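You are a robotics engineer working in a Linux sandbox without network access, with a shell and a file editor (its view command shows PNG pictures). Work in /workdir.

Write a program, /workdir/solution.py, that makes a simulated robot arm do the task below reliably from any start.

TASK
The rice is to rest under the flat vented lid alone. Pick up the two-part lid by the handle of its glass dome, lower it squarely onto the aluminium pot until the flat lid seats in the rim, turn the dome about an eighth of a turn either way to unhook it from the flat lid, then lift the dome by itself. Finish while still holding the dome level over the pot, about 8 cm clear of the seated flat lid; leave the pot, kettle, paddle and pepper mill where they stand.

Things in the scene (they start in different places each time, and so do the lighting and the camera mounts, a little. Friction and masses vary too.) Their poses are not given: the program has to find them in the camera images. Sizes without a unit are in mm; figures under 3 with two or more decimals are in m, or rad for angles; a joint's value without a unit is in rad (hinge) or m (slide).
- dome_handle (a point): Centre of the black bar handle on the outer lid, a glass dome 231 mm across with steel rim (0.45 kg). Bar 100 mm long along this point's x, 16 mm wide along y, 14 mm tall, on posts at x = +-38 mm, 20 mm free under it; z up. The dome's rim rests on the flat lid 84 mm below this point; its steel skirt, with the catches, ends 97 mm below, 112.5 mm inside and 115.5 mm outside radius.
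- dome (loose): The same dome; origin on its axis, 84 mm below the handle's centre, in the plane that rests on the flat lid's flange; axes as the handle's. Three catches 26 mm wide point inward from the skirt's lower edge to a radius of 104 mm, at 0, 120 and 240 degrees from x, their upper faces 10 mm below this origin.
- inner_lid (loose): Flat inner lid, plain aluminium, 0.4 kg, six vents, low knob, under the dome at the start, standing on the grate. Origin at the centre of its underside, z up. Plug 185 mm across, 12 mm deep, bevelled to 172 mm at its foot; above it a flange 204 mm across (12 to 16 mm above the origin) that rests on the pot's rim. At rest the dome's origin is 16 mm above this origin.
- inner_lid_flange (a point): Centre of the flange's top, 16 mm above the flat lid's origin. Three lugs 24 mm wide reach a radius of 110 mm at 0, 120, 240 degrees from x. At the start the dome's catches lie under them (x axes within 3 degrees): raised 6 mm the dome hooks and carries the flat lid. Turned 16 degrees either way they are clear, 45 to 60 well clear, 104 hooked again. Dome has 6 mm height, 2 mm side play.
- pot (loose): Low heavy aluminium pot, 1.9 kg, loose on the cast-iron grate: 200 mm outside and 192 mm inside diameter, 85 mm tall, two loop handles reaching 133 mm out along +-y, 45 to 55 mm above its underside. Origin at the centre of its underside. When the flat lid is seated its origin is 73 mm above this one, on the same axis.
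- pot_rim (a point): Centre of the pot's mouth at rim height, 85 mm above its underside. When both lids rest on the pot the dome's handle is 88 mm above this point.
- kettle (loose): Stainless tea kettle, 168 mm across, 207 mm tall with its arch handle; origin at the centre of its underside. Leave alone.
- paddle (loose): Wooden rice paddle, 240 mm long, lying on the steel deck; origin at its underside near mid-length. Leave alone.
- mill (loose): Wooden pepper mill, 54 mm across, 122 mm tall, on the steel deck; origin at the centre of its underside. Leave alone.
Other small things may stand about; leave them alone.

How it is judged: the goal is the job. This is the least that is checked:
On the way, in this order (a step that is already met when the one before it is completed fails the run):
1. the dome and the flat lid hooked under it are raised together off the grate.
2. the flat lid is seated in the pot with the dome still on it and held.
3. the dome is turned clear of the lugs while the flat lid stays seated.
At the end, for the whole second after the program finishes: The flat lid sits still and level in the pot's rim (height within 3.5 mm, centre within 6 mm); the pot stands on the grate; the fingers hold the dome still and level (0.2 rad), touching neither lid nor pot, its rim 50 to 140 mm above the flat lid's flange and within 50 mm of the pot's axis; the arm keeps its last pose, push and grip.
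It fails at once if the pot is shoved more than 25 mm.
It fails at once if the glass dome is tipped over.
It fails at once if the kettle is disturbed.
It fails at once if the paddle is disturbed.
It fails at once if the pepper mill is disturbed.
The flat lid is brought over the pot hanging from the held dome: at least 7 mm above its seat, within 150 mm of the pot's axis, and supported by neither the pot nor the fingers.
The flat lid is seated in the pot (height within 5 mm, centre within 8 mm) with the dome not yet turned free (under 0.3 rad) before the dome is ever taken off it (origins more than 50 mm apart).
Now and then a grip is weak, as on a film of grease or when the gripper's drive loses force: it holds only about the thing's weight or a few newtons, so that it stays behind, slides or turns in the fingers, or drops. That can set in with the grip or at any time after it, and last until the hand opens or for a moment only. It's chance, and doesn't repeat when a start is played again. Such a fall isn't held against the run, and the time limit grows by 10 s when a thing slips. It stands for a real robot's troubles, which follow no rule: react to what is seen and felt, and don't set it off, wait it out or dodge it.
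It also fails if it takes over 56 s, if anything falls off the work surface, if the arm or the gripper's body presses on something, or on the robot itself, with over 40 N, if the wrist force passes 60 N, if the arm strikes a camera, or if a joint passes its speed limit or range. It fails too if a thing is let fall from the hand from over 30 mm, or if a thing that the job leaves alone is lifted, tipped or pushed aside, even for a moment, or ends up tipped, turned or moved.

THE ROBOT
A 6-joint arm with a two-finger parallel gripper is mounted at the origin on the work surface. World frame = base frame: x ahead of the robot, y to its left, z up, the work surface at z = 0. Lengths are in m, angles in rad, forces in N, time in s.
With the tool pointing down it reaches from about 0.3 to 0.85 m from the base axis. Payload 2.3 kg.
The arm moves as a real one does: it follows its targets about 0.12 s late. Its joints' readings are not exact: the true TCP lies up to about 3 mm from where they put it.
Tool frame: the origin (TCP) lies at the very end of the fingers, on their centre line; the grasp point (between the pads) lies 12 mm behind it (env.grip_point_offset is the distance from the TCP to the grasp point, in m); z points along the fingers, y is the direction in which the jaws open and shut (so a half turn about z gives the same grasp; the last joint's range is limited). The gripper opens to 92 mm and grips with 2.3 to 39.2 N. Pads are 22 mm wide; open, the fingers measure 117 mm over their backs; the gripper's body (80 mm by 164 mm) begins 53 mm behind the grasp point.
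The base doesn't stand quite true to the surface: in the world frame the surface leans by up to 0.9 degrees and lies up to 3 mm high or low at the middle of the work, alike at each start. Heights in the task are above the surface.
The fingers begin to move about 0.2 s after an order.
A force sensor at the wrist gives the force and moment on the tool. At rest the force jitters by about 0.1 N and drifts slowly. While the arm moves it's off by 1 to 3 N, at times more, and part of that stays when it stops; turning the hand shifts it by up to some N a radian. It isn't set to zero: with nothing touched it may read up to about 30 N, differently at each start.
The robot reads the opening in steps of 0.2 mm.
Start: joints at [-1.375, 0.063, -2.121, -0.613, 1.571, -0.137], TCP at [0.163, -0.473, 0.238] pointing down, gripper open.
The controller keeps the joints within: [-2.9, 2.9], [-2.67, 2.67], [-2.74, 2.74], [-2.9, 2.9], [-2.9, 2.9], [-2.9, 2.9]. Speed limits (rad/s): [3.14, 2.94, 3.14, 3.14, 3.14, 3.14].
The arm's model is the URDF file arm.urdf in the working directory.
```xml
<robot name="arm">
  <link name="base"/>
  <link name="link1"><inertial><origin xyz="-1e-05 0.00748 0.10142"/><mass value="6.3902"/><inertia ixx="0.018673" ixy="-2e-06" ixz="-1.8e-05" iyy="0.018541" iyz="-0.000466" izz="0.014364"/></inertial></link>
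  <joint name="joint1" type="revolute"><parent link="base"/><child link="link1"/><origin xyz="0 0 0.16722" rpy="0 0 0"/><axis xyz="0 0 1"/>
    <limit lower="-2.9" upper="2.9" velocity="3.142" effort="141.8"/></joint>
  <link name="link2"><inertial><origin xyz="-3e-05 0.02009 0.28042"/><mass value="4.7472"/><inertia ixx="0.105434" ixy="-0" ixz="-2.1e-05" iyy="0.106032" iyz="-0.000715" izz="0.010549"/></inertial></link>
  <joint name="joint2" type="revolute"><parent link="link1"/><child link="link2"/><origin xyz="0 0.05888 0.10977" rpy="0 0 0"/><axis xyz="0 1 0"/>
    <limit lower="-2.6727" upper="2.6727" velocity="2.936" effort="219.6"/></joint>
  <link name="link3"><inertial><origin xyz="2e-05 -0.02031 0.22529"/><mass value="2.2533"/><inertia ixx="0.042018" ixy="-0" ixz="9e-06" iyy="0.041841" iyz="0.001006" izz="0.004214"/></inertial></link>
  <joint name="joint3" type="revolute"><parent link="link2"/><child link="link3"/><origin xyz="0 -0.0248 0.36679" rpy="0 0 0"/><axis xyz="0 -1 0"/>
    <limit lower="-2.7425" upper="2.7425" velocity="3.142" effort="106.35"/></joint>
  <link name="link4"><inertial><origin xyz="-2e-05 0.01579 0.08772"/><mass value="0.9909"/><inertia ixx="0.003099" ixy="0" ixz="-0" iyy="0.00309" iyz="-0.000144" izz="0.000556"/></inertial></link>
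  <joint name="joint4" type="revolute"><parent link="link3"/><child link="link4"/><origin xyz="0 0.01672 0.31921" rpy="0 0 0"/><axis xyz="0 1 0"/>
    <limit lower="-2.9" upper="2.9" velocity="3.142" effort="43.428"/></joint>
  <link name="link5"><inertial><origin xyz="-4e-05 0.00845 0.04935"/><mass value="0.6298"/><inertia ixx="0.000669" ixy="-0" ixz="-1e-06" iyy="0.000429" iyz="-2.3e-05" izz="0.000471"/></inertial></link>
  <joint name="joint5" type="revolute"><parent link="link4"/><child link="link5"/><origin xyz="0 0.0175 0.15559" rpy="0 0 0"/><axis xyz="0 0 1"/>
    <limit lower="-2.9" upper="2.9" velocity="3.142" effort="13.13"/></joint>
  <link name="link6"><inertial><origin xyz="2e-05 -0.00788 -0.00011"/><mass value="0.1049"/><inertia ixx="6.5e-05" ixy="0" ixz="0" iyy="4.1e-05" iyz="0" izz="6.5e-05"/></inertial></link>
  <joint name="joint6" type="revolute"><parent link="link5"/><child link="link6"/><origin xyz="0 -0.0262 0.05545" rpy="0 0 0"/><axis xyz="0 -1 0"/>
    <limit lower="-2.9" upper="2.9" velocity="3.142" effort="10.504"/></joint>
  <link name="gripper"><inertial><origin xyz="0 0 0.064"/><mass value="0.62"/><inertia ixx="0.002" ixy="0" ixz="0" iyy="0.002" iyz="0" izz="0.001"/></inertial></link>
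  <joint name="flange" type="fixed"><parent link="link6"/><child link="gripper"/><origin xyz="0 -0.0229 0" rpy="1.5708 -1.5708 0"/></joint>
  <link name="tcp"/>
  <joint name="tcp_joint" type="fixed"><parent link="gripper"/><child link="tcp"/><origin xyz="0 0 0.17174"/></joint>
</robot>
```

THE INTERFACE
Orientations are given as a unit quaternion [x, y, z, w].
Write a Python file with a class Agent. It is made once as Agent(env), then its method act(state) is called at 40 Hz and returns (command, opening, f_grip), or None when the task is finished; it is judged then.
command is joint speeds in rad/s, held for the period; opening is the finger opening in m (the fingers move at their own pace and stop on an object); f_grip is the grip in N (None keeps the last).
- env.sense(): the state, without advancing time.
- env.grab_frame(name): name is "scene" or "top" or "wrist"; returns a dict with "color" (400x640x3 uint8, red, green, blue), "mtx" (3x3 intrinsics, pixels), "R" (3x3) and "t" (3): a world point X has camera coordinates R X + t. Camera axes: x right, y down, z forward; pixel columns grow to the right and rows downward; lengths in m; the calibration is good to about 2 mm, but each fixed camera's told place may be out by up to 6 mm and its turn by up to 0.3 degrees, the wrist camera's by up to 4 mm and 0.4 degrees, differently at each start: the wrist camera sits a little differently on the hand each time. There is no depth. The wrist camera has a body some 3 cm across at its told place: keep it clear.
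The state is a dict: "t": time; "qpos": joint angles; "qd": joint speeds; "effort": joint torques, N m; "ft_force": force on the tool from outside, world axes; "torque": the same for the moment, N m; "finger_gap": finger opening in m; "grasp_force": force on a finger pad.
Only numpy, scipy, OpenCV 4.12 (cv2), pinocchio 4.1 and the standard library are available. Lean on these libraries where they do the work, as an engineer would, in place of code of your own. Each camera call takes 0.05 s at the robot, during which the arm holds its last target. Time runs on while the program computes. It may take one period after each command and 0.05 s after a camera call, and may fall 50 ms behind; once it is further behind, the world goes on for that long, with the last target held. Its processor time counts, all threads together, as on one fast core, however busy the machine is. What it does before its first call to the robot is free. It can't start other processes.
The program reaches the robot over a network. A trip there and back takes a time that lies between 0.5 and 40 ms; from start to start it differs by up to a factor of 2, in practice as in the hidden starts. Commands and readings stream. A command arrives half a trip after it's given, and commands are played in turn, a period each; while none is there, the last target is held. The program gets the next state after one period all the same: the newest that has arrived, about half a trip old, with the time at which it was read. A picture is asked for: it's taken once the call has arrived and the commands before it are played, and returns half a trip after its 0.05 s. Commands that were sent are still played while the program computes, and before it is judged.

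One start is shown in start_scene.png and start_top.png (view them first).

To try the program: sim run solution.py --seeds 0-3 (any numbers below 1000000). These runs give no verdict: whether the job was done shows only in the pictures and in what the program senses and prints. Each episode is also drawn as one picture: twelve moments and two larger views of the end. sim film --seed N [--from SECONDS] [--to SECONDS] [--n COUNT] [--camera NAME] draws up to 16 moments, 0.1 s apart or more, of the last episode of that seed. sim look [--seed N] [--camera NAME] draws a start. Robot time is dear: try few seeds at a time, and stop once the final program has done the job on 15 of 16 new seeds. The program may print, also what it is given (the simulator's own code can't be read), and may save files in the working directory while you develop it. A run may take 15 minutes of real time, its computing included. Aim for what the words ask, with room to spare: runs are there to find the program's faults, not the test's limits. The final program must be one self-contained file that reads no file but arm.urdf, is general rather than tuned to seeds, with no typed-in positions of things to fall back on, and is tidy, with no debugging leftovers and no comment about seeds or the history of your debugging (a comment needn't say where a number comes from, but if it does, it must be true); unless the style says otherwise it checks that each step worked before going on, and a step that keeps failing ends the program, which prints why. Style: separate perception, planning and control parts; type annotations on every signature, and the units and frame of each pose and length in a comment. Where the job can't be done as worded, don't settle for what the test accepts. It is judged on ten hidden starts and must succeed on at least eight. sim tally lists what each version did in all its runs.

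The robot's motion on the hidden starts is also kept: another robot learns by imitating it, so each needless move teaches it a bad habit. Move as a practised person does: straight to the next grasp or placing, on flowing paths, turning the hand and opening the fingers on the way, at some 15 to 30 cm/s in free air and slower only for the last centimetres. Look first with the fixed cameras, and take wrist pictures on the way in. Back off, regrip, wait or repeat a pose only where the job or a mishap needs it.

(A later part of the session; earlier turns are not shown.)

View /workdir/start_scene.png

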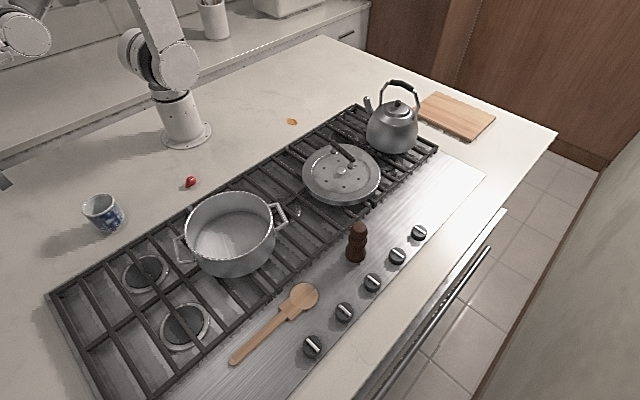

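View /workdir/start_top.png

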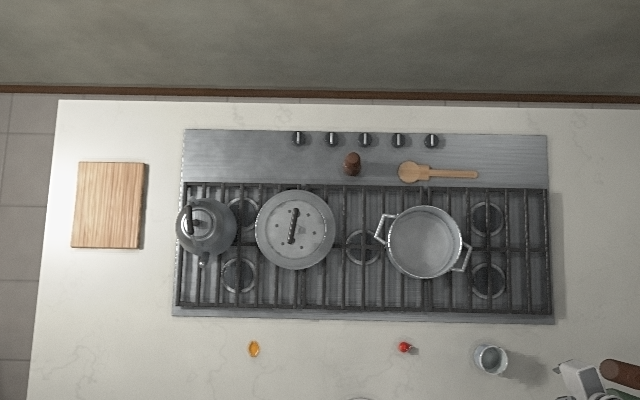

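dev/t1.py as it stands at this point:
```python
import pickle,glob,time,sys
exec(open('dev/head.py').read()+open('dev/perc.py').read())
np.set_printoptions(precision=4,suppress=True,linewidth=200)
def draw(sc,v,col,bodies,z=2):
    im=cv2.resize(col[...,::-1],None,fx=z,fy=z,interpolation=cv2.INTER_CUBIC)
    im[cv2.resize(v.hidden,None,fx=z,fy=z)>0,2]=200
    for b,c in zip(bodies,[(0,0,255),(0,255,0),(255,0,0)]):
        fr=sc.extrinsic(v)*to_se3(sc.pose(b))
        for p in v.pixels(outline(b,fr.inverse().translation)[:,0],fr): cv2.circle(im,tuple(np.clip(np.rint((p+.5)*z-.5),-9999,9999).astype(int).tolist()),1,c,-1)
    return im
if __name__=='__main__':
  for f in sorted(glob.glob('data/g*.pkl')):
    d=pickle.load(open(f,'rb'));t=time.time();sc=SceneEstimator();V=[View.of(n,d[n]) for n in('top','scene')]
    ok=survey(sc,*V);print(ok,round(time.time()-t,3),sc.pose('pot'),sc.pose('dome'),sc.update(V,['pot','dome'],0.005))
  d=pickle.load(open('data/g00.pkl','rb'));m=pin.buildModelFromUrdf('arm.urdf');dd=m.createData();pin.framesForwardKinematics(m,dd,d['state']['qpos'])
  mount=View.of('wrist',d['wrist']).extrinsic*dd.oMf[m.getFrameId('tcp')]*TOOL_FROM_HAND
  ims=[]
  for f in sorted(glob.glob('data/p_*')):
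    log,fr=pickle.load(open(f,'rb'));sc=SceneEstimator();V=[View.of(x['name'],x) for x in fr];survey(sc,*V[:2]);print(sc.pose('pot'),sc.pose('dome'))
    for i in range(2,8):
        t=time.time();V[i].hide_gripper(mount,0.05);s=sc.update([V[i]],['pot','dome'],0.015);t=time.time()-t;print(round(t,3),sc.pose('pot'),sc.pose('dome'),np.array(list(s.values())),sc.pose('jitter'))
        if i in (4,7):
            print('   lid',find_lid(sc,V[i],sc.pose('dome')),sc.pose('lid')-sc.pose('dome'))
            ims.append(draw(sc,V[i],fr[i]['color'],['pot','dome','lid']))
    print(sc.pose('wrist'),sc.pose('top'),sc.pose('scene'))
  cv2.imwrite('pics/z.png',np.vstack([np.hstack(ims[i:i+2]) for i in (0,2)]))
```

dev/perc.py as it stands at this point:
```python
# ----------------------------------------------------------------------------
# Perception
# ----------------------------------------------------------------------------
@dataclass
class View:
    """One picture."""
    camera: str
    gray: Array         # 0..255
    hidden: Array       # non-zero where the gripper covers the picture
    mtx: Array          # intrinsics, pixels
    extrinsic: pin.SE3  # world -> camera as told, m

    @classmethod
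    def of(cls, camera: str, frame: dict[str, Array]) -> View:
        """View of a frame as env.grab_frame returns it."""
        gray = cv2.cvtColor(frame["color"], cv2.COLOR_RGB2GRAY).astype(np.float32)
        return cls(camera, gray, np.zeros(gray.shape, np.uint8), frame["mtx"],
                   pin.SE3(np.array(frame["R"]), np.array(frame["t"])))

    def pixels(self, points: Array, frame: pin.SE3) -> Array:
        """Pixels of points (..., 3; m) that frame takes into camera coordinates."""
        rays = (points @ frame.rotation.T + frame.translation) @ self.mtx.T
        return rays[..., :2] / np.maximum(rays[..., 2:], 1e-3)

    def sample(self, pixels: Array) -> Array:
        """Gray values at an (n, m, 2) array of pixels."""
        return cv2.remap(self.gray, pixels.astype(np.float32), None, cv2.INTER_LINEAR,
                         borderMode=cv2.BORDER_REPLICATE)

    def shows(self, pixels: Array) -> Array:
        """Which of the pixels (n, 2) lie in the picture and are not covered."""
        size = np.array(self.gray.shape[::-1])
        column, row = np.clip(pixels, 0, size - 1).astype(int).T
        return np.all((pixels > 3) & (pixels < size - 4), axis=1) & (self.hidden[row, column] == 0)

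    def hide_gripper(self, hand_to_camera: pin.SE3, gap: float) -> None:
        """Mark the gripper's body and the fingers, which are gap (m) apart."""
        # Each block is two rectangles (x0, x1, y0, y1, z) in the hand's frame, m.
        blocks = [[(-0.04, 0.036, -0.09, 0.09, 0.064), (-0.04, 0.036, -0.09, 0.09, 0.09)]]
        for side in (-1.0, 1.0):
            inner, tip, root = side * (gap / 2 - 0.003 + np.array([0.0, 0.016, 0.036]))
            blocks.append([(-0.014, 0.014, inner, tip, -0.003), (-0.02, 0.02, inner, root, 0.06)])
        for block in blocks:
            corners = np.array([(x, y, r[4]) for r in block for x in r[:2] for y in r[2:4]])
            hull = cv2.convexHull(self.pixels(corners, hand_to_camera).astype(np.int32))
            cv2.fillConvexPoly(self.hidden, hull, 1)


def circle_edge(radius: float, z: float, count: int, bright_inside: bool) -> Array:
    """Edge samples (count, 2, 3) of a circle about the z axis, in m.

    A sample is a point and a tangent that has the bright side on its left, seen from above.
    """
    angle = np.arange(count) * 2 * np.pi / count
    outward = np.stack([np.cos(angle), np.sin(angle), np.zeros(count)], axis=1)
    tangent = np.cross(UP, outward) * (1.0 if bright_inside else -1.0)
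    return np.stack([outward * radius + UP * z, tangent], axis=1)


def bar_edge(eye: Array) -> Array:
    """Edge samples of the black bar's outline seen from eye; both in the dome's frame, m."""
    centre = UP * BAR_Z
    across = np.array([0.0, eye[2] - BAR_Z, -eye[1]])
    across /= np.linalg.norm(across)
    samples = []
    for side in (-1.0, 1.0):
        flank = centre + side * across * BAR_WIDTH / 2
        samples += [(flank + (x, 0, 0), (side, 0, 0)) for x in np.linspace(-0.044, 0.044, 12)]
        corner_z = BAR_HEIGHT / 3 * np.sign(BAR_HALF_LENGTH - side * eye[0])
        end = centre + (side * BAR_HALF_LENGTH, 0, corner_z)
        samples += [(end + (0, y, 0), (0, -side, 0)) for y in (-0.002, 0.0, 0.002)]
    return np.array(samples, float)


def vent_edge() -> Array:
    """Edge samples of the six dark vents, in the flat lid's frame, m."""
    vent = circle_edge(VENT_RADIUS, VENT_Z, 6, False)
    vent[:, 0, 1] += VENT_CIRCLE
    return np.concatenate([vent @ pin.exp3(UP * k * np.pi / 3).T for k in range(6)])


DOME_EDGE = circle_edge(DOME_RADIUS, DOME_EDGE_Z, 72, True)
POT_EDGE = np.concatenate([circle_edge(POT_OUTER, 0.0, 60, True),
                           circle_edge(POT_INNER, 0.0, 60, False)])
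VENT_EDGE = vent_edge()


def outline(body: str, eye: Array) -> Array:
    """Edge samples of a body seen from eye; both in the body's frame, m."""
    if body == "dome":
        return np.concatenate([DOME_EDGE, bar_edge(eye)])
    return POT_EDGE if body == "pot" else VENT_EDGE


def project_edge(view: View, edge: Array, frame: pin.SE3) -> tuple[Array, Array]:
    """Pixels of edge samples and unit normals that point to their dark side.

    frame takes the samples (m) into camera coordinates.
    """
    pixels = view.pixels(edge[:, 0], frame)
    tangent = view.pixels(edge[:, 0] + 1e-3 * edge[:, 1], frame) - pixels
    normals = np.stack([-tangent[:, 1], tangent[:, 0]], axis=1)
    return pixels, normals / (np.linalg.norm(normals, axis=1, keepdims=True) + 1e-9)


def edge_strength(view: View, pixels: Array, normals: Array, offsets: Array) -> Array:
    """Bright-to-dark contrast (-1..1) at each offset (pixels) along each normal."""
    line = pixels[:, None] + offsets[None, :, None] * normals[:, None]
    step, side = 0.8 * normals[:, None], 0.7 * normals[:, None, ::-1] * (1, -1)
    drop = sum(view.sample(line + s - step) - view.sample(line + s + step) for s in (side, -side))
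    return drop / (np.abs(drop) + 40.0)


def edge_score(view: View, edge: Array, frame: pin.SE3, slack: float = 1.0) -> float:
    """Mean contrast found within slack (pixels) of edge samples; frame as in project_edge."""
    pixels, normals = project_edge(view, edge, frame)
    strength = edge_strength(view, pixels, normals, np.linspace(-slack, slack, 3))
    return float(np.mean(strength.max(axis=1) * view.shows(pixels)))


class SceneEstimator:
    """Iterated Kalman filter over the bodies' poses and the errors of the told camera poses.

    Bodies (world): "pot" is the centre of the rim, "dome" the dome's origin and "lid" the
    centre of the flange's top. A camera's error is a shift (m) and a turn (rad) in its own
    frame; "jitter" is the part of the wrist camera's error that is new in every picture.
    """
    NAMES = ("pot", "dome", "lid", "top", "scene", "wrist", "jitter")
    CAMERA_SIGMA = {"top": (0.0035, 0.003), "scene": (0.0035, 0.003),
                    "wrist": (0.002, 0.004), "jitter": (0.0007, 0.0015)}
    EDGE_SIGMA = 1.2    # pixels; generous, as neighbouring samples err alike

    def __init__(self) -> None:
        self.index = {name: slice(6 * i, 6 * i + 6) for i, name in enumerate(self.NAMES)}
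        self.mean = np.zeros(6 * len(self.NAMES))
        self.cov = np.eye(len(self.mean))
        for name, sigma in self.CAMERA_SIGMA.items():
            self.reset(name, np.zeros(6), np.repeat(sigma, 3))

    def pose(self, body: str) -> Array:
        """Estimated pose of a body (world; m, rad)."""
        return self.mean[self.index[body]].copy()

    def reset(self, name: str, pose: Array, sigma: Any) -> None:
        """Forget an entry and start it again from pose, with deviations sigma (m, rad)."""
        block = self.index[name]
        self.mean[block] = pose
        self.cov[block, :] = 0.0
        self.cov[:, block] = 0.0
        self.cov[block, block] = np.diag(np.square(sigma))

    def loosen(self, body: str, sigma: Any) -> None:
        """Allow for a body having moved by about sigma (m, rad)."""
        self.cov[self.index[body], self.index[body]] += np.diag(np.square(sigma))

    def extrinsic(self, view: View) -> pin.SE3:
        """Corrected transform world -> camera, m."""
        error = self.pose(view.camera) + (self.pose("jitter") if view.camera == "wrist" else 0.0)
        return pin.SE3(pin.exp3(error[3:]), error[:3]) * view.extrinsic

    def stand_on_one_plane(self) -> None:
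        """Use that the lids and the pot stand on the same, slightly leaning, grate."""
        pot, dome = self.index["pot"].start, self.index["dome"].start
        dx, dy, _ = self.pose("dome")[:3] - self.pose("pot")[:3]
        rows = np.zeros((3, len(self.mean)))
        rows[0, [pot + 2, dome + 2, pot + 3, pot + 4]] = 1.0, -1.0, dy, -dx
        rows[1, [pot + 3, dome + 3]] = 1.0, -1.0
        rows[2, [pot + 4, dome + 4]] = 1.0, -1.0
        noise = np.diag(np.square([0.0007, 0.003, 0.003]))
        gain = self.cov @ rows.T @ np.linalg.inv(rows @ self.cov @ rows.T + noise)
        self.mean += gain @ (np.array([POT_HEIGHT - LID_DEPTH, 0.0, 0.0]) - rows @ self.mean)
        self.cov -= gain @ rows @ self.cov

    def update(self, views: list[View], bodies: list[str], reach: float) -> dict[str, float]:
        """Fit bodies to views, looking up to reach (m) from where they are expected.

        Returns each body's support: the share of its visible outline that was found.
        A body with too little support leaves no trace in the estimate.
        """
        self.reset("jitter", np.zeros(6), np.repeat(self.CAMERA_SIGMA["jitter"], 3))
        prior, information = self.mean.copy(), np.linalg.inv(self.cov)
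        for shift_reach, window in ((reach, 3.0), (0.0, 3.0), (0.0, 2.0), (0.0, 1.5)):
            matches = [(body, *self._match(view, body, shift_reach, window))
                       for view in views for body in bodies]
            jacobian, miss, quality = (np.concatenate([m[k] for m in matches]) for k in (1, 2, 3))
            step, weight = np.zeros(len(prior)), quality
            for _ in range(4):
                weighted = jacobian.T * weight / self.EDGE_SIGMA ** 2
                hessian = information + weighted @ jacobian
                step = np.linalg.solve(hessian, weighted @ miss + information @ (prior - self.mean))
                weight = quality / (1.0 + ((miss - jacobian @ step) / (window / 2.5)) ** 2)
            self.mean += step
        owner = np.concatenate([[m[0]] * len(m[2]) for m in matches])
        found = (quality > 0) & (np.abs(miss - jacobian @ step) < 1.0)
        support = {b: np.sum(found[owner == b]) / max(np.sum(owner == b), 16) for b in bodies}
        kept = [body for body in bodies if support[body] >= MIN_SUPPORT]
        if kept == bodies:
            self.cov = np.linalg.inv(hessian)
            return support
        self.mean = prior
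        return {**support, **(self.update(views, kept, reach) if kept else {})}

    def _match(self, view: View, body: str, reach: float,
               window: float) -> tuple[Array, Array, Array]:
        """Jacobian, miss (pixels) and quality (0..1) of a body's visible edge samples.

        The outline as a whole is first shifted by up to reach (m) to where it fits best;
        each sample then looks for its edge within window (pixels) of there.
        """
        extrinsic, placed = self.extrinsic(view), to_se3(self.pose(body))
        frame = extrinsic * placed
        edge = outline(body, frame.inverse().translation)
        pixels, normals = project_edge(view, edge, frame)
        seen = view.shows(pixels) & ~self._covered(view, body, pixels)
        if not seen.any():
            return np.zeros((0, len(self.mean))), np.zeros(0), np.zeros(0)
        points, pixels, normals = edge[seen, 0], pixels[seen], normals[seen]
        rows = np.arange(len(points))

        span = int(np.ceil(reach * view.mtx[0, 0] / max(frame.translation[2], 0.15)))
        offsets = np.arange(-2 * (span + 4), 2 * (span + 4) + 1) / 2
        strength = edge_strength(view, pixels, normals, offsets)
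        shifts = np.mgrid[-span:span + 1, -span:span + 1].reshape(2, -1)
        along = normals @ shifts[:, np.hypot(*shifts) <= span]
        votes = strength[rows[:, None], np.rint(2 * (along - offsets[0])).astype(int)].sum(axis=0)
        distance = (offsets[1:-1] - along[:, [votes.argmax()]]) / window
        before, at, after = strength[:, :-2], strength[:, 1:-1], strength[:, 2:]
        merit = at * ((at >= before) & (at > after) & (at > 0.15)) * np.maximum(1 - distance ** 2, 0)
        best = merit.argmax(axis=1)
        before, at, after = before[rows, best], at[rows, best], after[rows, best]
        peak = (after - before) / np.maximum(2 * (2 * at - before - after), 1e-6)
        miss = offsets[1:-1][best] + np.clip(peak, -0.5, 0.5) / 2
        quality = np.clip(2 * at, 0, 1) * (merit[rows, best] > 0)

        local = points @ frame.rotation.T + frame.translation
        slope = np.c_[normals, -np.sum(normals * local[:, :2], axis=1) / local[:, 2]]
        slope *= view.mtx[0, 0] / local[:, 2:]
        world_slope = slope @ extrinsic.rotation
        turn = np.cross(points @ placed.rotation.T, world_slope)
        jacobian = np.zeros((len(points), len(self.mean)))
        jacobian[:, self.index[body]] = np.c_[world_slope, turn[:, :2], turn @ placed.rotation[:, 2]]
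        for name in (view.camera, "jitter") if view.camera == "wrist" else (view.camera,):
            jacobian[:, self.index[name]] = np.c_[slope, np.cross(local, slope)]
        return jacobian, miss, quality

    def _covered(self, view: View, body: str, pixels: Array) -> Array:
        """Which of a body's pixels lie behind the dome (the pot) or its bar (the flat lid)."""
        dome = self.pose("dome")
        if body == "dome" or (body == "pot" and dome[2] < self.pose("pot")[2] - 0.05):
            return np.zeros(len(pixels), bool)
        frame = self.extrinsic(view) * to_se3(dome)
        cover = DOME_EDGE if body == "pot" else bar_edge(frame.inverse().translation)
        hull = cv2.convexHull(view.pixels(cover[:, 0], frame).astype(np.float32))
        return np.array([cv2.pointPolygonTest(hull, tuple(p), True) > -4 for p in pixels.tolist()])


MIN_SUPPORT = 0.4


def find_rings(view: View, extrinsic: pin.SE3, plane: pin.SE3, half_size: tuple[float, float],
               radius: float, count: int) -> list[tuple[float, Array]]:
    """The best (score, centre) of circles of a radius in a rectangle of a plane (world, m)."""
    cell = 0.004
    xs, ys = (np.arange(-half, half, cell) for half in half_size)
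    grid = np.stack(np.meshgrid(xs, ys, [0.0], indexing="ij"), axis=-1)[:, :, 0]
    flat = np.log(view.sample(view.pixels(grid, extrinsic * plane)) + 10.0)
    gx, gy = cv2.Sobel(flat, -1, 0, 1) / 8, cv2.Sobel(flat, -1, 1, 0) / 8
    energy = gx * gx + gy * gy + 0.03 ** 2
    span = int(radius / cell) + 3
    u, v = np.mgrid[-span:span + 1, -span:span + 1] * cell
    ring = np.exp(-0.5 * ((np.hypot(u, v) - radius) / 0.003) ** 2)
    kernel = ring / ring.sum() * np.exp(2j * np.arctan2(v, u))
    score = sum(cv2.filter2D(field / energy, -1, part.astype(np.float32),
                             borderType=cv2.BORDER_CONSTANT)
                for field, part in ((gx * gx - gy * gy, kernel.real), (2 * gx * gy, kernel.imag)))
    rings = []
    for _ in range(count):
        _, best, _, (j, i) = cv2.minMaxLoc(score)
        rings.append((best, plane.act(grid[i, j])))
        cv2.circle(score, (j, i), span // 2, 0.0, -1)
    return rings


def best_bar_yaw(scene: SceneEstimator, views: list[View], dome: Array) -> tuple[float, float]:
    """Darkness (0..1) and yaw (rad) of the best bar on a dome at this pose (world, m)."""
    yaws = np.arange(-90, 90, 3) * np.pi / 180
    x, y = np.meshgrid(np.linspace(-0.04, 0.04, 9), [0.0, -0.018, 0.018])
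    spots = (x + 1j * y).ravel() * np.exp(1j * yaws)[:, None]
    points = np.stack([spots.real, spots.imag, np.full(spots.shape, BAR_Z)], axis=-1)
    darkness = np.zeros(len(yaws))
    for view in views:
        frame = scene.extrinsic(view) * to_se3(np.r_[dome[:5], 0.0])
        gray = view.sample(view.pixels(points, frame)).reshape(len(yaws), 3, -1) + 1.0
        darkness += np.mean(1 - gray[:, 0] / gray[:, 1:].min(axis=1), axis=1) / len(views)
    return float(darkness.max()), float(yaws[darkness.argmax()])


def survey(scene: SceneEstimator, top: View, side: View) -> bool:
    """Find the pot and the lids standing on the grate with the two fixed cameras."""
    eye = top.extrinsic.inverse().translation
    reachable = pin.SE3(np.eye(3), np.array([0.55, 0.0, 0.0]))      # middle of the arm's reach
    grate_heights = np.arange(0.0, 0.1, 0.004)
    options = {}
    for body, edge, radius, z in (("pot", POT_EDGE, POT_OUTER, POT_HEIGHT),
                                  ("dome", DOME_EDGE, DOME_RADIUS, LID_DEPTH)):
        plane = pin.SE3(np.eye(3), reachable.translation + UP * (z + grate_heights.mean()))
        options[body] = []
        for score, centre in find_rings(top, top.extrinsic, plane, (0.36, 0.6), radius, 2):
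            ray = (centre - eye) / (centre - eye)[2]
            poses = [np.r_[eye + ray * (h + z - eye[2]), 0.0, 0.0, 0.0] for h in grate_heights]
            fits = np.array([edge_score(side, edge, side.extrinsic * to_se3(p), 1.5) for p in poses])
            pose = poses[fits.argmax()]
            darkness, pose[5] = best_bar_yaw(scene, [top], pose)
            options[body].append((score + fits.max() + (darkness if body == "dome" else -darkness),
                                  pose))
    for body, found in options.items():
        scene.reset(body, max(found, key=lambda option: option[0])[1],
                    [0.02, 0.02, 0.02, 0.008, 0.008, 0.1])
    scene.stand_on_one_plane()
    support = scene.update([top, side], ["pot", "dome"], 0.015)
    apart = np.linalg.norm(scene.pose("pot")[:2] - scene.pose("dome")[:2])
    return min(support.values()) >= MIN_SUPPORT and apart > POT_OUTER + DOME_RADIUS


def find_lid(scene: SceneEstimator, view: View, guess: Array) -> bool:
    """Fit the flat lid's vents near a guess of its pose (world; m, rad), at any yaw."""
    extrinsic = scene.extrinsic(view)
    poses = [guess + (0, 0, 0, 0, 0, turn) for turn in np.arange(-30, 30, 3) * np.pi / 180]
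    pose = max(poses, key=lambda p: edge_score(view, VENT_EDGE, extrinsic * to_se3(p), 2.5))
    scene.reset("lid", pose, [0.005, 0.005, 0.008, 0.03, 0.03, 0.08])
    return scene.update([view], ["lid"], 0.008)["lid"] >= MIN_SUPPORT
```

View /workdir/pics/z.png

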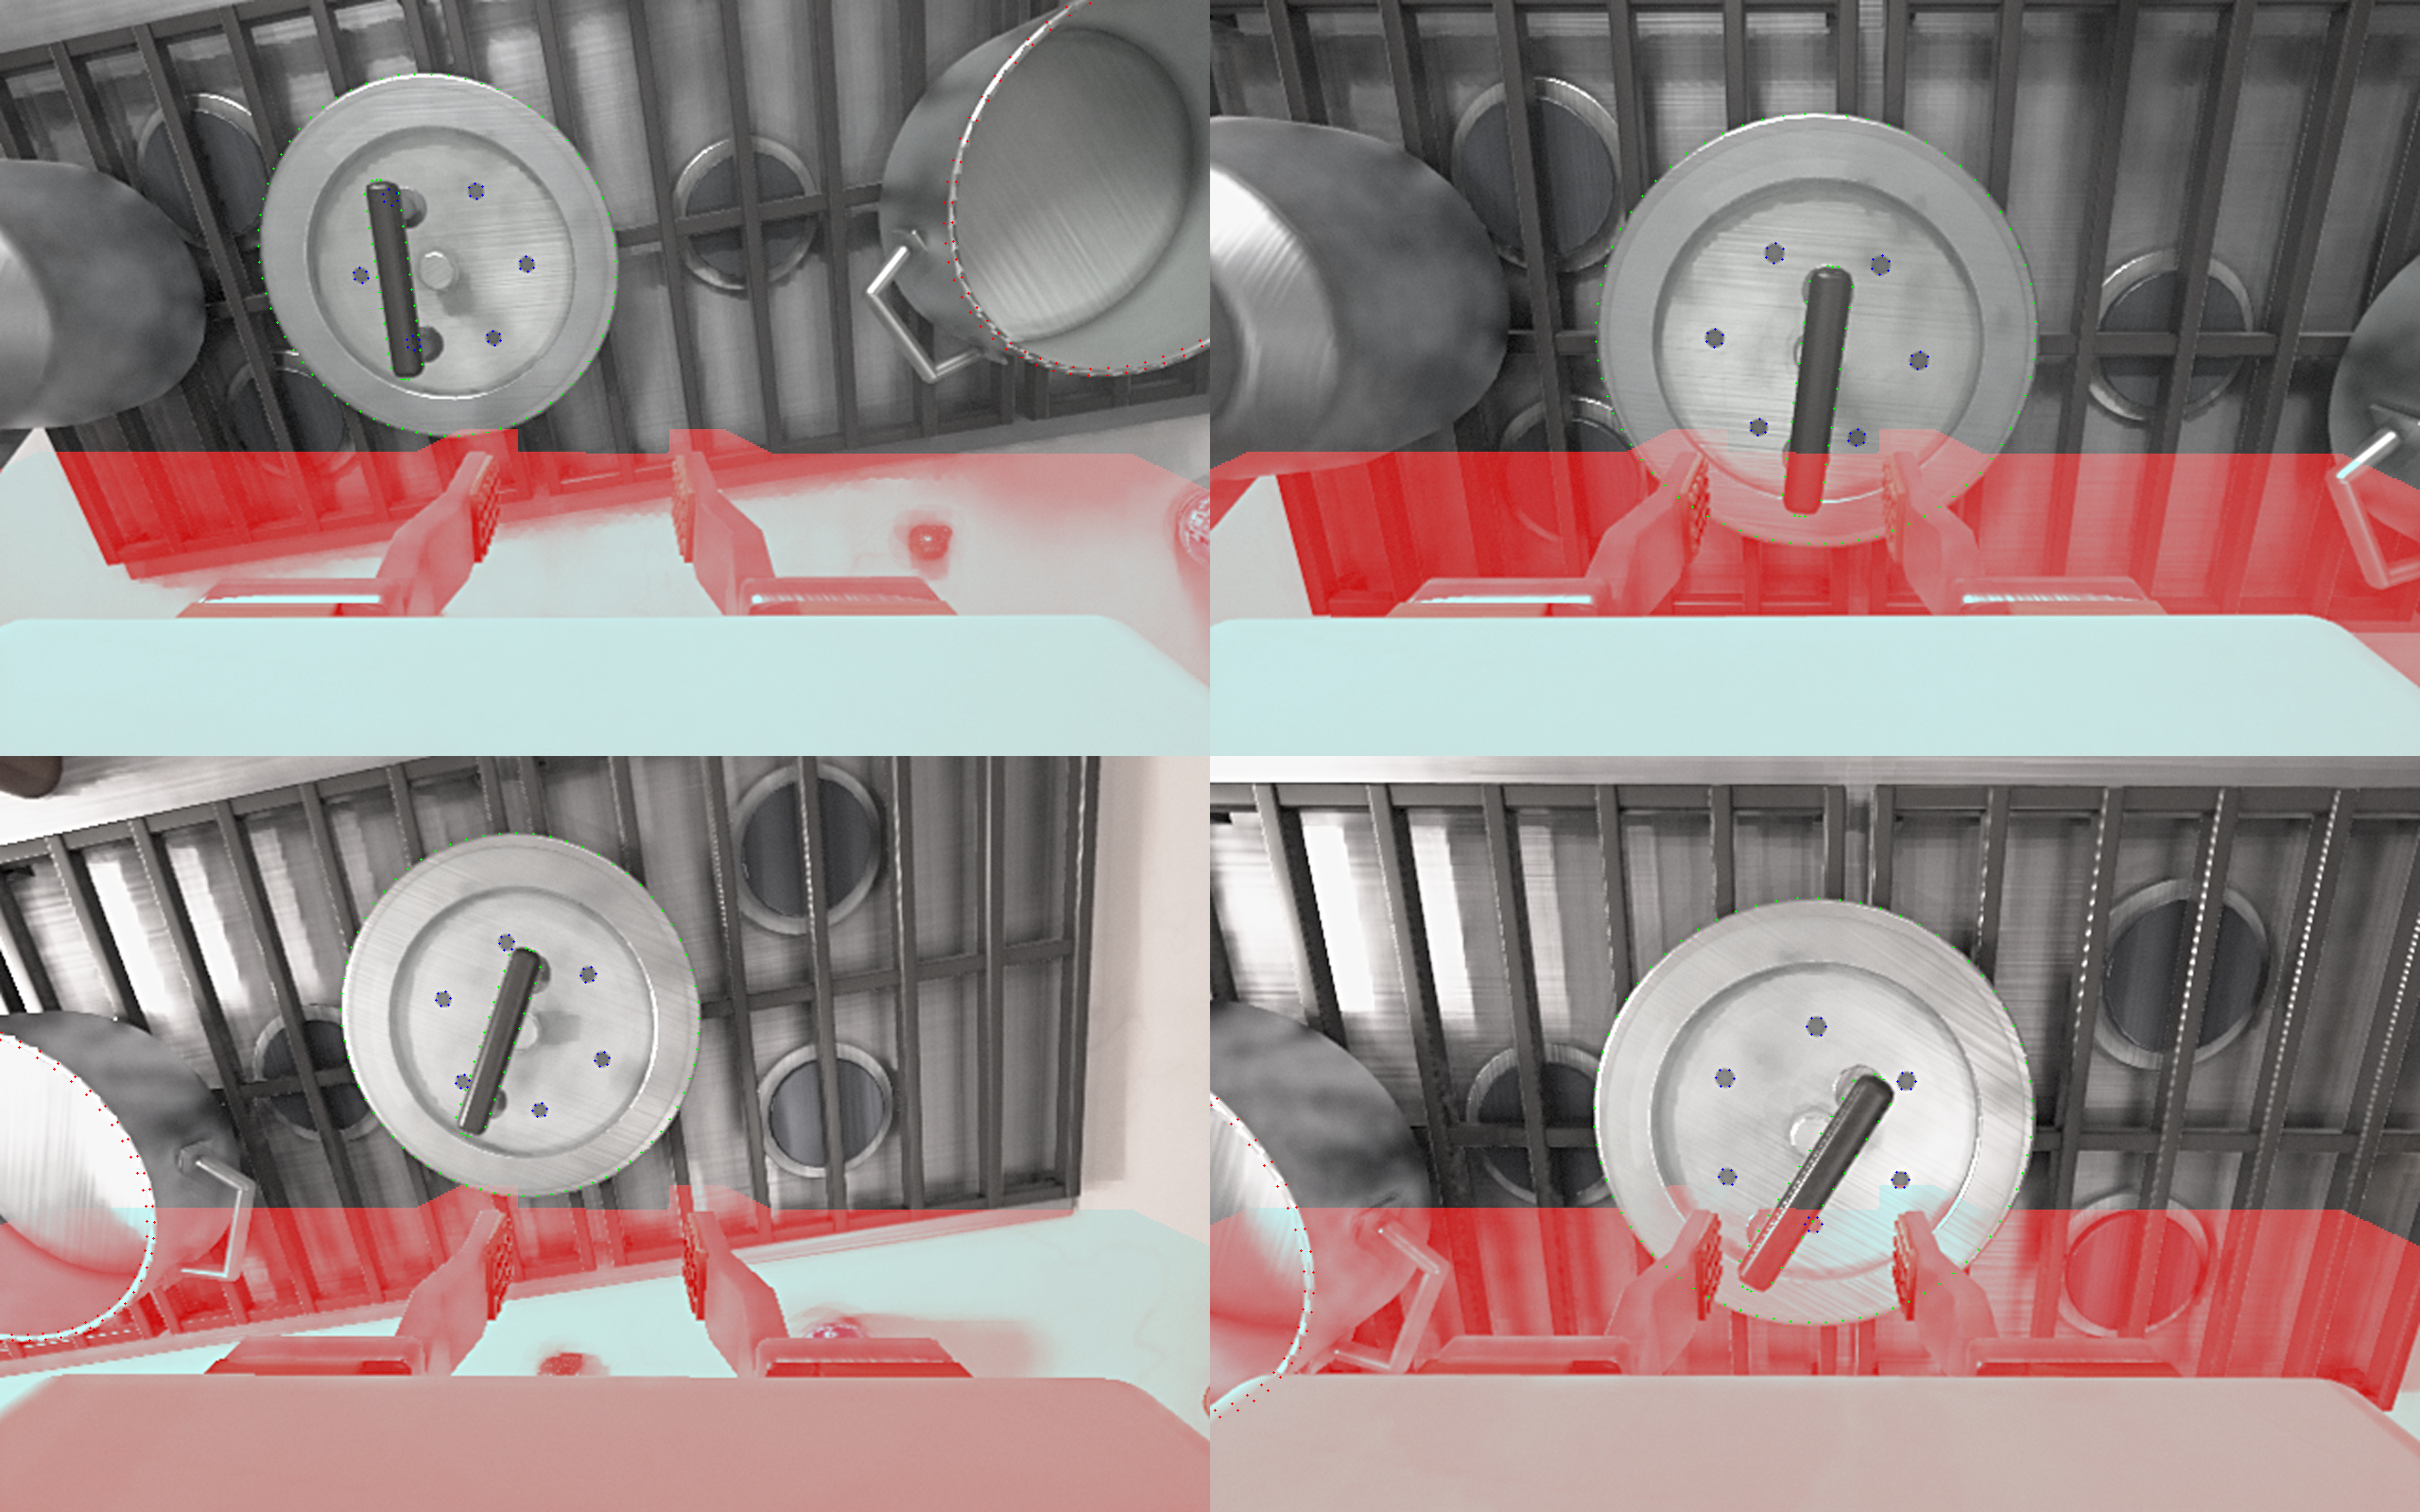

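```bash
cd /workdir; python - <<'E'
s=open('dev/perc.py').read()
s=s.replace("[[(-0.04, 0.036, -0.09, 0.09, 0.064), (-0.04, 0.036, -0.09, 0.09, 0.09)]]","[[(-0.04, 0.012, -0.11, 0.11, 0.064), (-0.04, 0.012, -0.11, 0.11, 0.09)]]")
s=s.replace("        if not seen.any():\n","        if seen.mean() < 0.25:\n")
s=s.replace("MIN_SUPPORT = 0.4\n\n\n","")
s=s.replace("@dataclass\nclass View","MIN_SUPPORT = 0.4   # share of a visible outline that must be found to trust a fit\n\n\n@dataclass\nclass View")
open('dev/perc.py','w').write(s)
E
cat > dev/ctrl.py <<'E'
# ----------------------------------------------------------------------------
# Planning
# ----------------------------------------------------------------------------
PERIOD = 0.025          # s
TRAVEL_SPEED = 0.28     # m/s, empty hand
CARRY_SPEED = 0.22      # m/s, with the lids
TURN_SPEED = 0.9        # rad/s
RAMP = 0.5              # s to reach a stroke's speed
GRIP_DEPTH = 0.014      # m from the fingertips back to the bar's centre
RIM_CLEARANCE = 0.030   # m from the pot's rim up to the carried plug
TWIST = np.radians(48)  # of the dome against the flat lid
FINAL_LIFT = 0.085      # m from the flange up to the dome's rim
XY = np.array([1.0, 1.0, 0.0, 0.0, 0.0, 0.0])
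Z = np.array([0.0, 0.0, 1.0, 0.0, 0.0, 0.0])
ANGLES = np.array([0.0, 0.0, 0.0, 1.0, 1.0, 1.0])


@dataclass
class Stroke:
    """A straight move at an even speed, with smooth ramps at both ends."""
    change: Array       # of the hand's pose (world; m, rad)
    start: float        # s on the path's clock
    duration: float     # s

    def share(self, clock: float) -> float:
        """The part (0..1) that is done at this time (s)."""
        ramp = min(RAMP, self.duration / 2)

        def covered(time: float) -> float:
            rising = min(max(time, 0.0), ramp)
            return (rising - ramp / np.pi * np.sin(np.pi * rising / ramp)) / 2 + max(time - ramp, 0)

        time, cruise = clock - self.start, self.duration - ramp
        return (covered(time) - covered(time - cruise)) / cruise


class HandPath:
    """The hand's target (world; m, rad) as a sum of strokes, which blend where they overlap."""

    def __init__(self, pose: Array) -> None:
        self.pose = pose.copy()
        self.rate = np.zeros(6)
        self.clock = 0.0
        self.strokes: list[Stroke] = []

    def goal(self) -> Array:
        """The pose (world; m, rad) at which the planned strokes end."""
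        return self.pose + sum(s.change * (1 - s.share(self.clock)) for s in self.strokes)

    def time_left(self) -> float:
        """Time (s) until the planned strokes end."""
        return max((s.start + s.duration - self.clock for s in self.strokes), default=0.0)

    def add(self, change: Array, duration: float, delay: float = 0.0) -> None:
        """Plan a change of pose (world; m, rad) that begins after delay (s)."""
        self.strokes.append(Stroke(change, self.clock + max(delay, 0.0), duration))

    def brake(self, time: float) -> None:
        """Drop the planned strokes and come to rest within time (s)."""
        self.strokes = [Stroke(self.rate * time, self.clock - time, 2 * time)]

    def advance(self) -> Array:
        """The target (world; m, rad) one period on."""
        now, self.clock = self.clock, self.clock + PERIOD
        step = sum((s.change * (s.share(self.clock) - s.share(now)) for s in self.strokes),
                   np.zeros(6))
        self.pose, self.rate = self.pose + step, step / PERIOD
        self.strokes = [s for s in self.strokes if s.start + s.duration > self.clock + 1e-9]
        return self.pose


def stroke_time(change: Array, speed: float) -> float:
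    """Duration (s) of a stroke (m, rad) that keeps to speed (m/s) and to TURN_SPEED."""
    cruise = max(np.linalg.norm(change[:3]) / speed, np.linalg.norm(change[3:]) / TURN_SPEED)
    return cruise + RAMP if cruise > RAMP else max(2 * np.sqrt(cruise * RAMP), 0.3)


def grasp_pose(dome: Array) -> Array:
    """The hand's pose for gripping the bar of a dome at this pose (both world; m, rad)."""
    return along_axis(dome, BAR_Z - GRIP_DEPTH)


def hand_pose(dome: Array, dome_in_hand: pin.SE3) -> Array:
    """The hand's pose that brings the held dome to this pose (both world; m, rad)."""
    return to_pose(to_se3(dome) * dome_in_hand.inverse())


def seat_pose(pot: Array, yaw: float) -> Array:
    """The dome's pose at a yaw when both lids rest on this pot (both world; m, rad)."""
    return np.r_[along_axis(pot, SEAT_Z)[:5], yaw]


def plan_reach(path: HandPath, grasp: Array) -> None:
    """Swing over to a grasp (world; m, rad) and come down on it along its axis."""
    near = along_axis(grasp, 0.035)
    change = near - path.goal()
    across = stroke_time(change * (XY + ANGLES), TRAVEL_SPEED)
    down = stroke_time(change * Z, 0.15)
    path.add(change * (XY + ANGLES), across)
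    path.add(change * Z, down, across + 0.35 - down)
    path.add(grasp - near, 0.9, path.time_left() - 0.45)


def plan_carry(path: HandPath, hover: Array, room: float) -> None:
    """Lift the lids and swing them to the hand pose hover (world; m, rad).

    room (m) is the free way towards the pot; the swing uses it while the lift ends.
    """
    change = hover - path.goal()
    up = stroke_time(change * Z, 0.18)
    path.add(change * Z, up)
    path.add(change * ANGLES, max(stroke_time(change * ANGLES, CARRY_SPEED), 0.6 * up), 0.4 * up)
    overlap = float(np.clip(room / CARRY_SPEED + 0.25, 0.1, 0.6))
    path.add(change * XY, stroke_time(change * XY, CARRY_SPEED), path.time_left() - overlap)


# ----------------------------------------------------------------------------
# Control
# ----------------------------------------------------------------------------
OPENING = 0.050         # m between the fingers on the way to the bar
GRIP_FORCE = 38.0       # N
JOINT_SPEED = 2.0       # rad/s
JOINT_MARGIN = 0.05     # rad
Command = tuple[Array, float, float]    # joint speeds (rad/s), opening (m), grip (N)
Steps = Generator[Command, None, Any]


class Mishap(Exception):
    """A step went wrong in a way that a new look and a new grip may mend."""


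class Failure(Exception):
    """The job cannot go on."""


class Arm:
    """Follows a HandPath with joint speeds, and keeps the latest readings."""

    def __init__(self) -> None:
        beside = Path(globals().get("__file__", ".")).with_name("arm.urdf")
        self.model = pin.buildModelFromUrdf(str(beside) if beside.exists() else "arm.urdf")
        self.data = self.model.createData()
        self.tcp = self.model.getFrameId("tcp")
        self.state: dict[str, Any] = {}
        self.forces: list[Array] = []       # world, N, one for each period
        self.target = np.zeros(6)           # joint angles, rad
        self.opening = OPENING

    def read(self, state: dict[str, Any]) -> None:
        """Take in a new state."""
        if not self.state:
            self.target = np.array(state["qpos"], float)
        self.state = state
        self.forces.append(np.array(state["ft_force"], float))

    def hand(self, joints: Optional[Array] = None) -> pin.SE3:
        """The hand's frame (world, m) at these joint angles (rad), or at the measured ones."""
        joints = np.array(self.state["qpos"]) if joints is None else joints
        pin.framesForwardKinematics(self.model, self.data, joints)
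        return self.data.oMf[self.tcp] * TOOL_FROM_HAND

    def force(self, periods: int) -> Array:
        """Wrist force (world, N, not zeroed) averaged over the last periods."""
        return np.mean(self.forces[-periods:], axis=0)

    def command(self, pose: Array) -> Command:
        """The command that takes the hand's target to pose (world; m, rad) in one period."""
        wanted, joints = to_se3(pose), self.target.copy()
        for _ in range(2):
            hand = self.hand(joints)
            error = np.r_[wanted.translation - hand.translation,
                          pin.log3(wanted.rotation @ hand.rotation.T)]
            jacobian = pin.computeFrameJacobian(self.model, self.data, joints, self.tcp,
                                                pin.LOCAL_WORLD_ALIGNED)
            joints += jacobian.T @ np.linalg.solve(jacobian @ jacobian.T + 1e-5 * np.eye(6), error)
        if np.any(np.abs(joints) > self.model.upperPositionLimit - JOINT_MARGIN):
            raise Failure("the path leaves the joints' range")
        speeds = (joints - self.target) / PERIOD
        speeds /= max(np.abs(speeds).max() / JOINT_SPEED, 1.0)
        self.target = self.target + speeds * PERIOD
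        return speeds, self.opening, GRIP_FORCE


E
cat > dev/task.py <<'E'
class Agent:
    def __init__(self, env: Any) -> None:
        self.env = env
        self.arm = Arm()
        self.scene = SceneEstimator()
        self.steps = self.job()

    def act(self, state):
        self.arm.read(state)
        try:
            return next(self.steps, None)
        except Failure as failure:
            print(f"Stopped: {failure}.")
            return None

    def tick(self):
        yield self.arm.command(self.path.advance())

    def until(self, done):
        while not done():
            yield from self.tick()

    def wait(self,t):
        for _ in range(int(t/PERIOD)): yield from self.tick()

    def look(self, camera):
        view = View.of(camera, self.env.grab_frame(camera))
        if camera == "wrist":
            view.hide_gripper(self.mount, self.arm.state["finger_gap"])
        return view

    def look_held(self,bodies):
        scene=self.scene
        view=self.look("wrist")
        hand=view.extrinsic.inverse()*self.mount
        scene.reset("dome",to_pose(hand*self.held),[0.004,0.004,0.006,0.02,0.04,0.03])
        s=scene.update([view],bodies,0.008)
        self.held=hand.inverse()*to_se3(scene.pose("dome"))
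        print(round(self.arm.state['t'],2),'held',to_pose(self.held),'pot',scene.pose('pot'),s)
        return view

    def job(self):
        np.set_printoptions(precision=4,suppress=True,linewidth=200)
        arm, scene = self.arm, self.scene
        self.path = path = HandPath(to_pose(arm.hand()))
        top,side=self.look("top"), self.look("scene")
        self.mount = View.of("wrist",self.env.grab_frame("wrist")).extrinsic*arm.hand()
        print(survey(scene, top,side),scene.pose('pot'),scene.pose('dome'))
        plan_reach(path, grasp_pose(scene.pose("dome")))
        yield from self.until(lambda: np.linalg.norm((path.goal()-path.pose)[:2])<0.03)
        print(scene.update([self.look("wrist")],["dome","pot"],0.015),scene.pose('pot'),scene.pose('dome'))
        path.add(grasp_pose(scene.pose("dome"))-path.goal(),0.6)
        yield from self.until(lambda: path.time_left()<0.1)
        arm.opening=0.0
        yield from self.wait(0.8)
        self.held=arm.hand().inverse()*to_se3(scene.pose("dome"));print(to_pose(self.held))
        view=self.look_held(["dome"])
        print('lid',find_lid(scene,view,scene.pose('dome')),scene.pose('lid')-scene.pose('dome'))
        yaw=scene.pose('dome')[5]
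        hover=lambda: hand_pose(along_axis(seat_pose(scene.pose('pot'),yaw),RIM_CLEARANCE+0.018),self.held)
        plan_carry(path,hover(),np.linalg.norm((scene.pose('pot')-scene.pose('dome'))[:2])-0.25)
        yield from self.until(lambda: np.linalg.norm((path.goal()-path.pose)[:2])<0.13)
        view=self.look_held(["dome","pot"])
        print('lid',find_lid(scene,view,along_axis(scene.pose('dome'),-0.006)),scene.pose('lid')-scene.pose('dome'))
        path.add(hover()-path.goal(),0.6)
        seat=hand_pose(seat_pose(scene.pose('pot'),yaw),self.held);self.seat=seat
        yield from self.until(lambda: path.time_left()<0.4)
        path.add(-Z*0.022,0.7)
        yield from self.wait(0.45)
        f0=arm.force(20)[2]
        while arm.force(2)[2]-f0<9 and path.pose[2]>seat[2]-0.01:
            v=0.022 if path.goal()[2]>seat[2]+0.006 else 0.008
            path.add(-Z*v*PERIOD,0.1)
            yield from self.tick()
        path.brake(0.025)
        print('contact',to_pose(arm.hand())-seat)
        yield from self.wait(0.5)
        view=self.look_held(["dome"])
        print('lid',find_lid(scene,view,scene.pose('dome')),scene.pose('lid')-seat_pose(scene.pose('pot'),yaw),scene.pose('dome')-seat_pose(scene.pose('pot'),yaw))
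        path.add(Z*0.003,0.3)
        d=to_pose(to_se3(path.goal())*self.held);d[5]+=TWIST
        path.add(hand_pose(d,self.held)-path.goal(),1.4)
        yield from self.wait(1.4)
        path.add(Z*FINAL_LIFT,1.2)
        yield from self.wait(1.5)
        view=self.look_held(["dome"])
        print('lid',find_lid(scene,view,scene.pose('lid')),scene.pose('lid')-seat_pose(scene.pose('pot'),yaw))
E
cat > dev/wrap.py <<'E'

import pickle as _pk, os as _os
_Base=Agent
class _Env:
    def __init__(s,env,rec): s.env=env;s.rec=rec
    def __getattr__(s,n): return getattr(s.env,n)
    def grab_frame(s,n):
        f=s.env.grab_frame(n);s.rec['fr'].append(dict(f,name=n,st=s.rec['st']));return f
class Agent(_Base):
    def __init__(s,env):
        s.rec={'fr':[],'log':[]};super().__init__(_Env(env,s.rec))
    def act(s,st):
        s.rec['st']=st
        try: r=super().act(st)
        except Exception:
            import traceback;print(traceback.format_exc());r=None
        if r is None:
            n='/workdir/data/r_%d.pkl'%int(s.rec['fr'][0]['color'].sum()%100000);s.rec['mount']=s.mount.homogeneous if getattr(s,'mount',None) is not None else None
            _pk.dump(s.rec,open(n,'wb'));print(n)
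        else: s.rec['log'].append((st,s.path.pose.copy(),to_pose(s.arm.hand()),r[1]))
        return r
E
cat dev/{head,perc,ctrl,task,wrap}.py > dev/run.py; sim run dev/run.py --seeds 0-3
```

```text
seed 0: ran (13.68 s)
  peaks (forces smoothed over 0.04 s; joint_speed as a share of its limit): {'wrist_N': 8.97, 'joint_speed': 0.3}
  printed:
    True [ 0.5255  0.1608  0.1208 -0.0043  0.0031  1.5184] [ 0.5412 -0.1448  0.0534 -0.0031  0.0034  0.3083]
    {'dome': np.float64(0.9690721649484536), 'pot': np.float64(0.6129032258064516)} [ 0.5236  0.1599  0.1191 -0.0021  0.0047  1.5184] [ 0.5391 -0.1451  0.0513  0.0008  0.0054  0.3084]
    [-0.0007  0.0005 -0.0708  0.0011  0.0019  0.0001]
    4.04 held [-0.0013 -0.0005 -0.0701  0.0045  0.0077 -0.007 ] pot [ 0.5237  0.1601  0.119  -0.0021  0.0046  1.5184] {'dome': np.float64(0.8448275862068966)}
    lid True [ 0.0005 -0.0001 -0.0026  0.0003  0.0013 -0.0292]
    5.83 held [-0.0008 -0.0004 -0.0698  0.0062  0.0084 -0.0051] pot [ 0.5236  0.1594  0.1188 -0.0033  0.0055  1.5184] {'dome': np.float64(0.8448275862068966), 'pot': np.float64(0.8026315789473685)}
    lid True [-0.0001  0.0014 -0.0084  0.0007  0.0039 -0.1137]
    contact [ 0.0016  0.0004 -0.0006  0.0009 -0.0045  0.    ]
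    9.38 held [-0.0024 -0.0005 -0.0696  0.0113  0.0248 -0.0021] pot [ 0.5238  0.1593  0.1189 -0.0033  0.0054  1.5184] {'dome': np.float64(0.896551724137931)}
    lid True [ 0.0019 -0.0018 -0.0035 -0.001   0.0087 -0.0253] [ 0.001   0.0001 -0.0004  0.0014  0.0103  0.0029]
    12.32 held [-0.     -0.0009 -0.0709 -0.0003  0.0263 -0.0105] pot [ 0.5236  0.1595  0.1191 -0.0032  0.0055  1.5184] {'dome': np.float64(0.6833333333333333)}
    lid True [ 0.0007 -0.0007 -0.0036  0.0001  0.0098  0.0065]
    /workdir/data/r_31134.pkl
seed 1: ran (14.43 s)
  peaks (forces smoothed over 0.04 s; joint_speed as a share of its limit): {'wrist_N': 9.67, 'joint_speed': 0.29}
  printed:
    True [ 0.4905 -0.1773  0.1139 -0.0017  0.0029  0.2094] [ 0.5098  0.21    0.0442 -0.0016  0.0031 -0.1275]
    {'dome': np.float64(0.9772727272727273), 'pot': np.float64(0.5555555555555556)} [ 0.4897 -0.1767  0.1146 -0.0006  0.0048  0.2094] [ 0.5092  0.2103  0.0454 -0.0008  0.0054 -0.13  ]
    [-0.0008 -0.0003 -0.0708 -0.0008  0.002   0.0001]
    4.99 held [-0.001   0.0018 -0.0699 -0.0036  0.0067 -0.0013] pot [ 0.4897 -0.1771  0.1146 -0.0007  0.0048  0.2094] {'dome': np.float64(0.9482758620689655)}
    lid True [ 0.0001 -0.0033 -0.0022 -0.0018  0.0001  0.021 ]
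    7.08 held [-0.0011  0.0028 -0.0705 -0.      0.0063 -0.0056] pot [ 0.4902 -0.1771  0.1156 -0.0024  0.0044  0.2094] {'dome': np.float64(0.9137931034482759), 'pot': np.float64(0.75)}
    lid True [ 0.0025 -0.0028 -0.0075 -0.0018  0.002   0.0226]
    contact [ 0.0013 -0.0005  0.0029 -0.002  -0.0036 -0.    ]
    10.12 held [-0.0019  0.003  -0.0699  0.0027  0.0174 -0.0086] pot [ 0.4901 -0.177   0.1156 -0.0023  0.0045  0.2094] {'dome': np.float64(0.8983050847457628)}
    lid True [ 0.0018 -0.0014  0.0014 -0.0009  0.0048  0.0215] [ 0.0014 -0.0006  0.0036  0.001   0.0048 -0.0031]
    13.07 held [-0.0012  0.0019 -0.07   -0.008   0.0058  0.0006] pot [ 0.49   -0.1768  0.1157 -0.0022  0.0045  0.2094] {'dome': np.float64(0.9298245614035088)}
    lid True [ 0.0007 -0.001   0.0013  0.0011  0.0035  0.0272]
    /workdir/data/r_15573.pkl
seed 2: ran (14.46 s)
  peaks (forces smoothed over 0.04 s; joint_speed as a share of its limit): {'wrist_N': 7.25, 'joint_speed': 0.29}
  printed:
    True [ 0.4878  0.166   0.1191 -0.0072  0.0008  1.309 ] [ 0.5201 -0.1543  0.0528 -0.006   0.0009 -0.5484]
    {'dome': np.float64(0.8941176470588236), 'pot': np.float64(0.0)} [ 0.4859  0.1657  0.1163 -0.0056  0.003   1.309 ] [ 0.518  -0.155   0.0493 -0.0043  0.0035 -0.5518]
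    [-0.0009  0.     -0.0708  0.0001  0.0022  0.    ]
    3.97 held [-0.0017 -0.0002 -0.0705 -0.0023  0.0081 -0.0027] pot [ 0.4861  0.1656  0.1162 -0.0057  0.003   1.309 ] {'dome': np.float64(0.8620689655172413)}
    lid True [-0.0001 -0.0022 -0.0019 -0.0027  0.0026  0.0141]
    5.76 held [-0.0017 -0.0002 -0.0705 -0.0023  0.0081 -0.0027] pot [ 0.4856  0.1662  0.1168 -0.0044  0.0031  1.309 ] {'dome': np.float64(0.28125), 'pot': np.float64(0.4)}
    lid True [-0.0038  0.0049 -0.0049 -0.0044  0.0006  0.4729]
    contact [ 0.0007  0.0003 -0.0086  0.0002 -0.0015  0.    ]
    10.15 held [-0.0017 -0.0002 -0.0705 -0.0023  0.0081 -0.0027] pot [ 0.4859  0.1658  0.1167 -0.0045  0.003   1.309 ] {'dome': np.float64(0.3125)}
    lid False [ 0.0007  0.0003 -0.0098  0.0001 -0.0012  0.4189] [ 0.0007  0.0003 -0.0098  0.0001 -0.0012 -0.    ]
    13.09 held [-0.0017 -0.0002 -0.0705 -0.0023  0.0081 -0.0027] pot [ 0.4859  0.1658  0.1167 -0.0045  0.003   1.309 ] {'dome': np.float64(0.25)}
    lid False [ 0.0007  0.0003 -0.0098  0.0001 -0.0012  0.3665]
    /workdir/data/r_25833.pkl
seed 3: ran (14.12 s, 0.09 s of it while the program computed)
  peaks (forces smoothed over 0.04 s; joint_speed as a share of its limit): {'wrist_N': 9.49, 'joint_speed': 0.3}
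  printed:
    True [ 0.4703 -0.1788  0.118  -0.0022  0.0012  0.9948] [ 0.4686  0.1572  0.0482 -0.0017  0.0012 -0.4314]
    {'dome': np.float64(0.9875), 'pot': np.float64(0.7222222222222222)} [ 0.4692 -0.178   0.1179 -0.0012  0.0035  0.9948] [ 0.4677  0.1578  0.0484 -0.0008  0.004  -0.4232]
    [-0.0006 -0.0006 -0.0708 -0.0014  0.002  -0.0004]
    4.84 held [-0.0005 -0.0007 -0.0705 -0.0046  0.0106  0.0049] pot [ 0.4692 -0.178   0.1178 -0.0012  0.0035  0.9948] {'dome': np.float64(0.8793103448275862)}
    lid True [ 0.0003 -0.0013 -0.0024 -0.002   0.0016  0.007 ]
    6.67 held [-0.0008 -0.0005 -0.0708  0.0054  0.0096  0.018 ] pot [ 0.4695 -0.1779  0.1182 -0.0016  0.0033  0.9948] {'dome': np.float64(0.9655172413793104), 'pot': np.float64(0.6029411764705882)}
    lid True [ 0.0038 -0.0002 -0.0081 -0.0046  0.0036 -0.0078]
    contact [ 0.0013 -0.0006  0.0025 -0.0023 -0.0038 -0.    ]
    9.82 held [-0.0018 -0.0001 -0.0705  0.0115  0.0242  0.0234] pot [ 0.4694 -0.178   0.1183 -0.0017  0.0033  0.9948] {'dome': np.float64(1.0)}
    lid True [ 0.0032 -0.0004  0.0003  0.0049  0.0076 -0.0089] [ 0.0016 -0.0001  0.0026  0.0089  0.0044  0.0054]
    12.76 held [-0.0001 -0.0003 -0.0695  0.0081  0.0376  0.0267] pot [ 0.4692 -0.1779  0.1183 -0.0016  0.0033  0.9948] {'dome': np.float64(0.8166666666666667)}
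    lid True [ 0.0015  0.0013  0.0002  0.0051  0.0079 -0.0056]
    /workdir/data/r_51114.pkl
seed 0 drawn, picture: /workdir/pics/film_19_0.png
seed 1 drawn, picture: /workdir/pics/film_19_1.png
seed 2 drawn, picture: /workdir/pics/film_19_2.png
seed 3 drawn, picture: /workdir/pics/film_19_3.png
4 run
```

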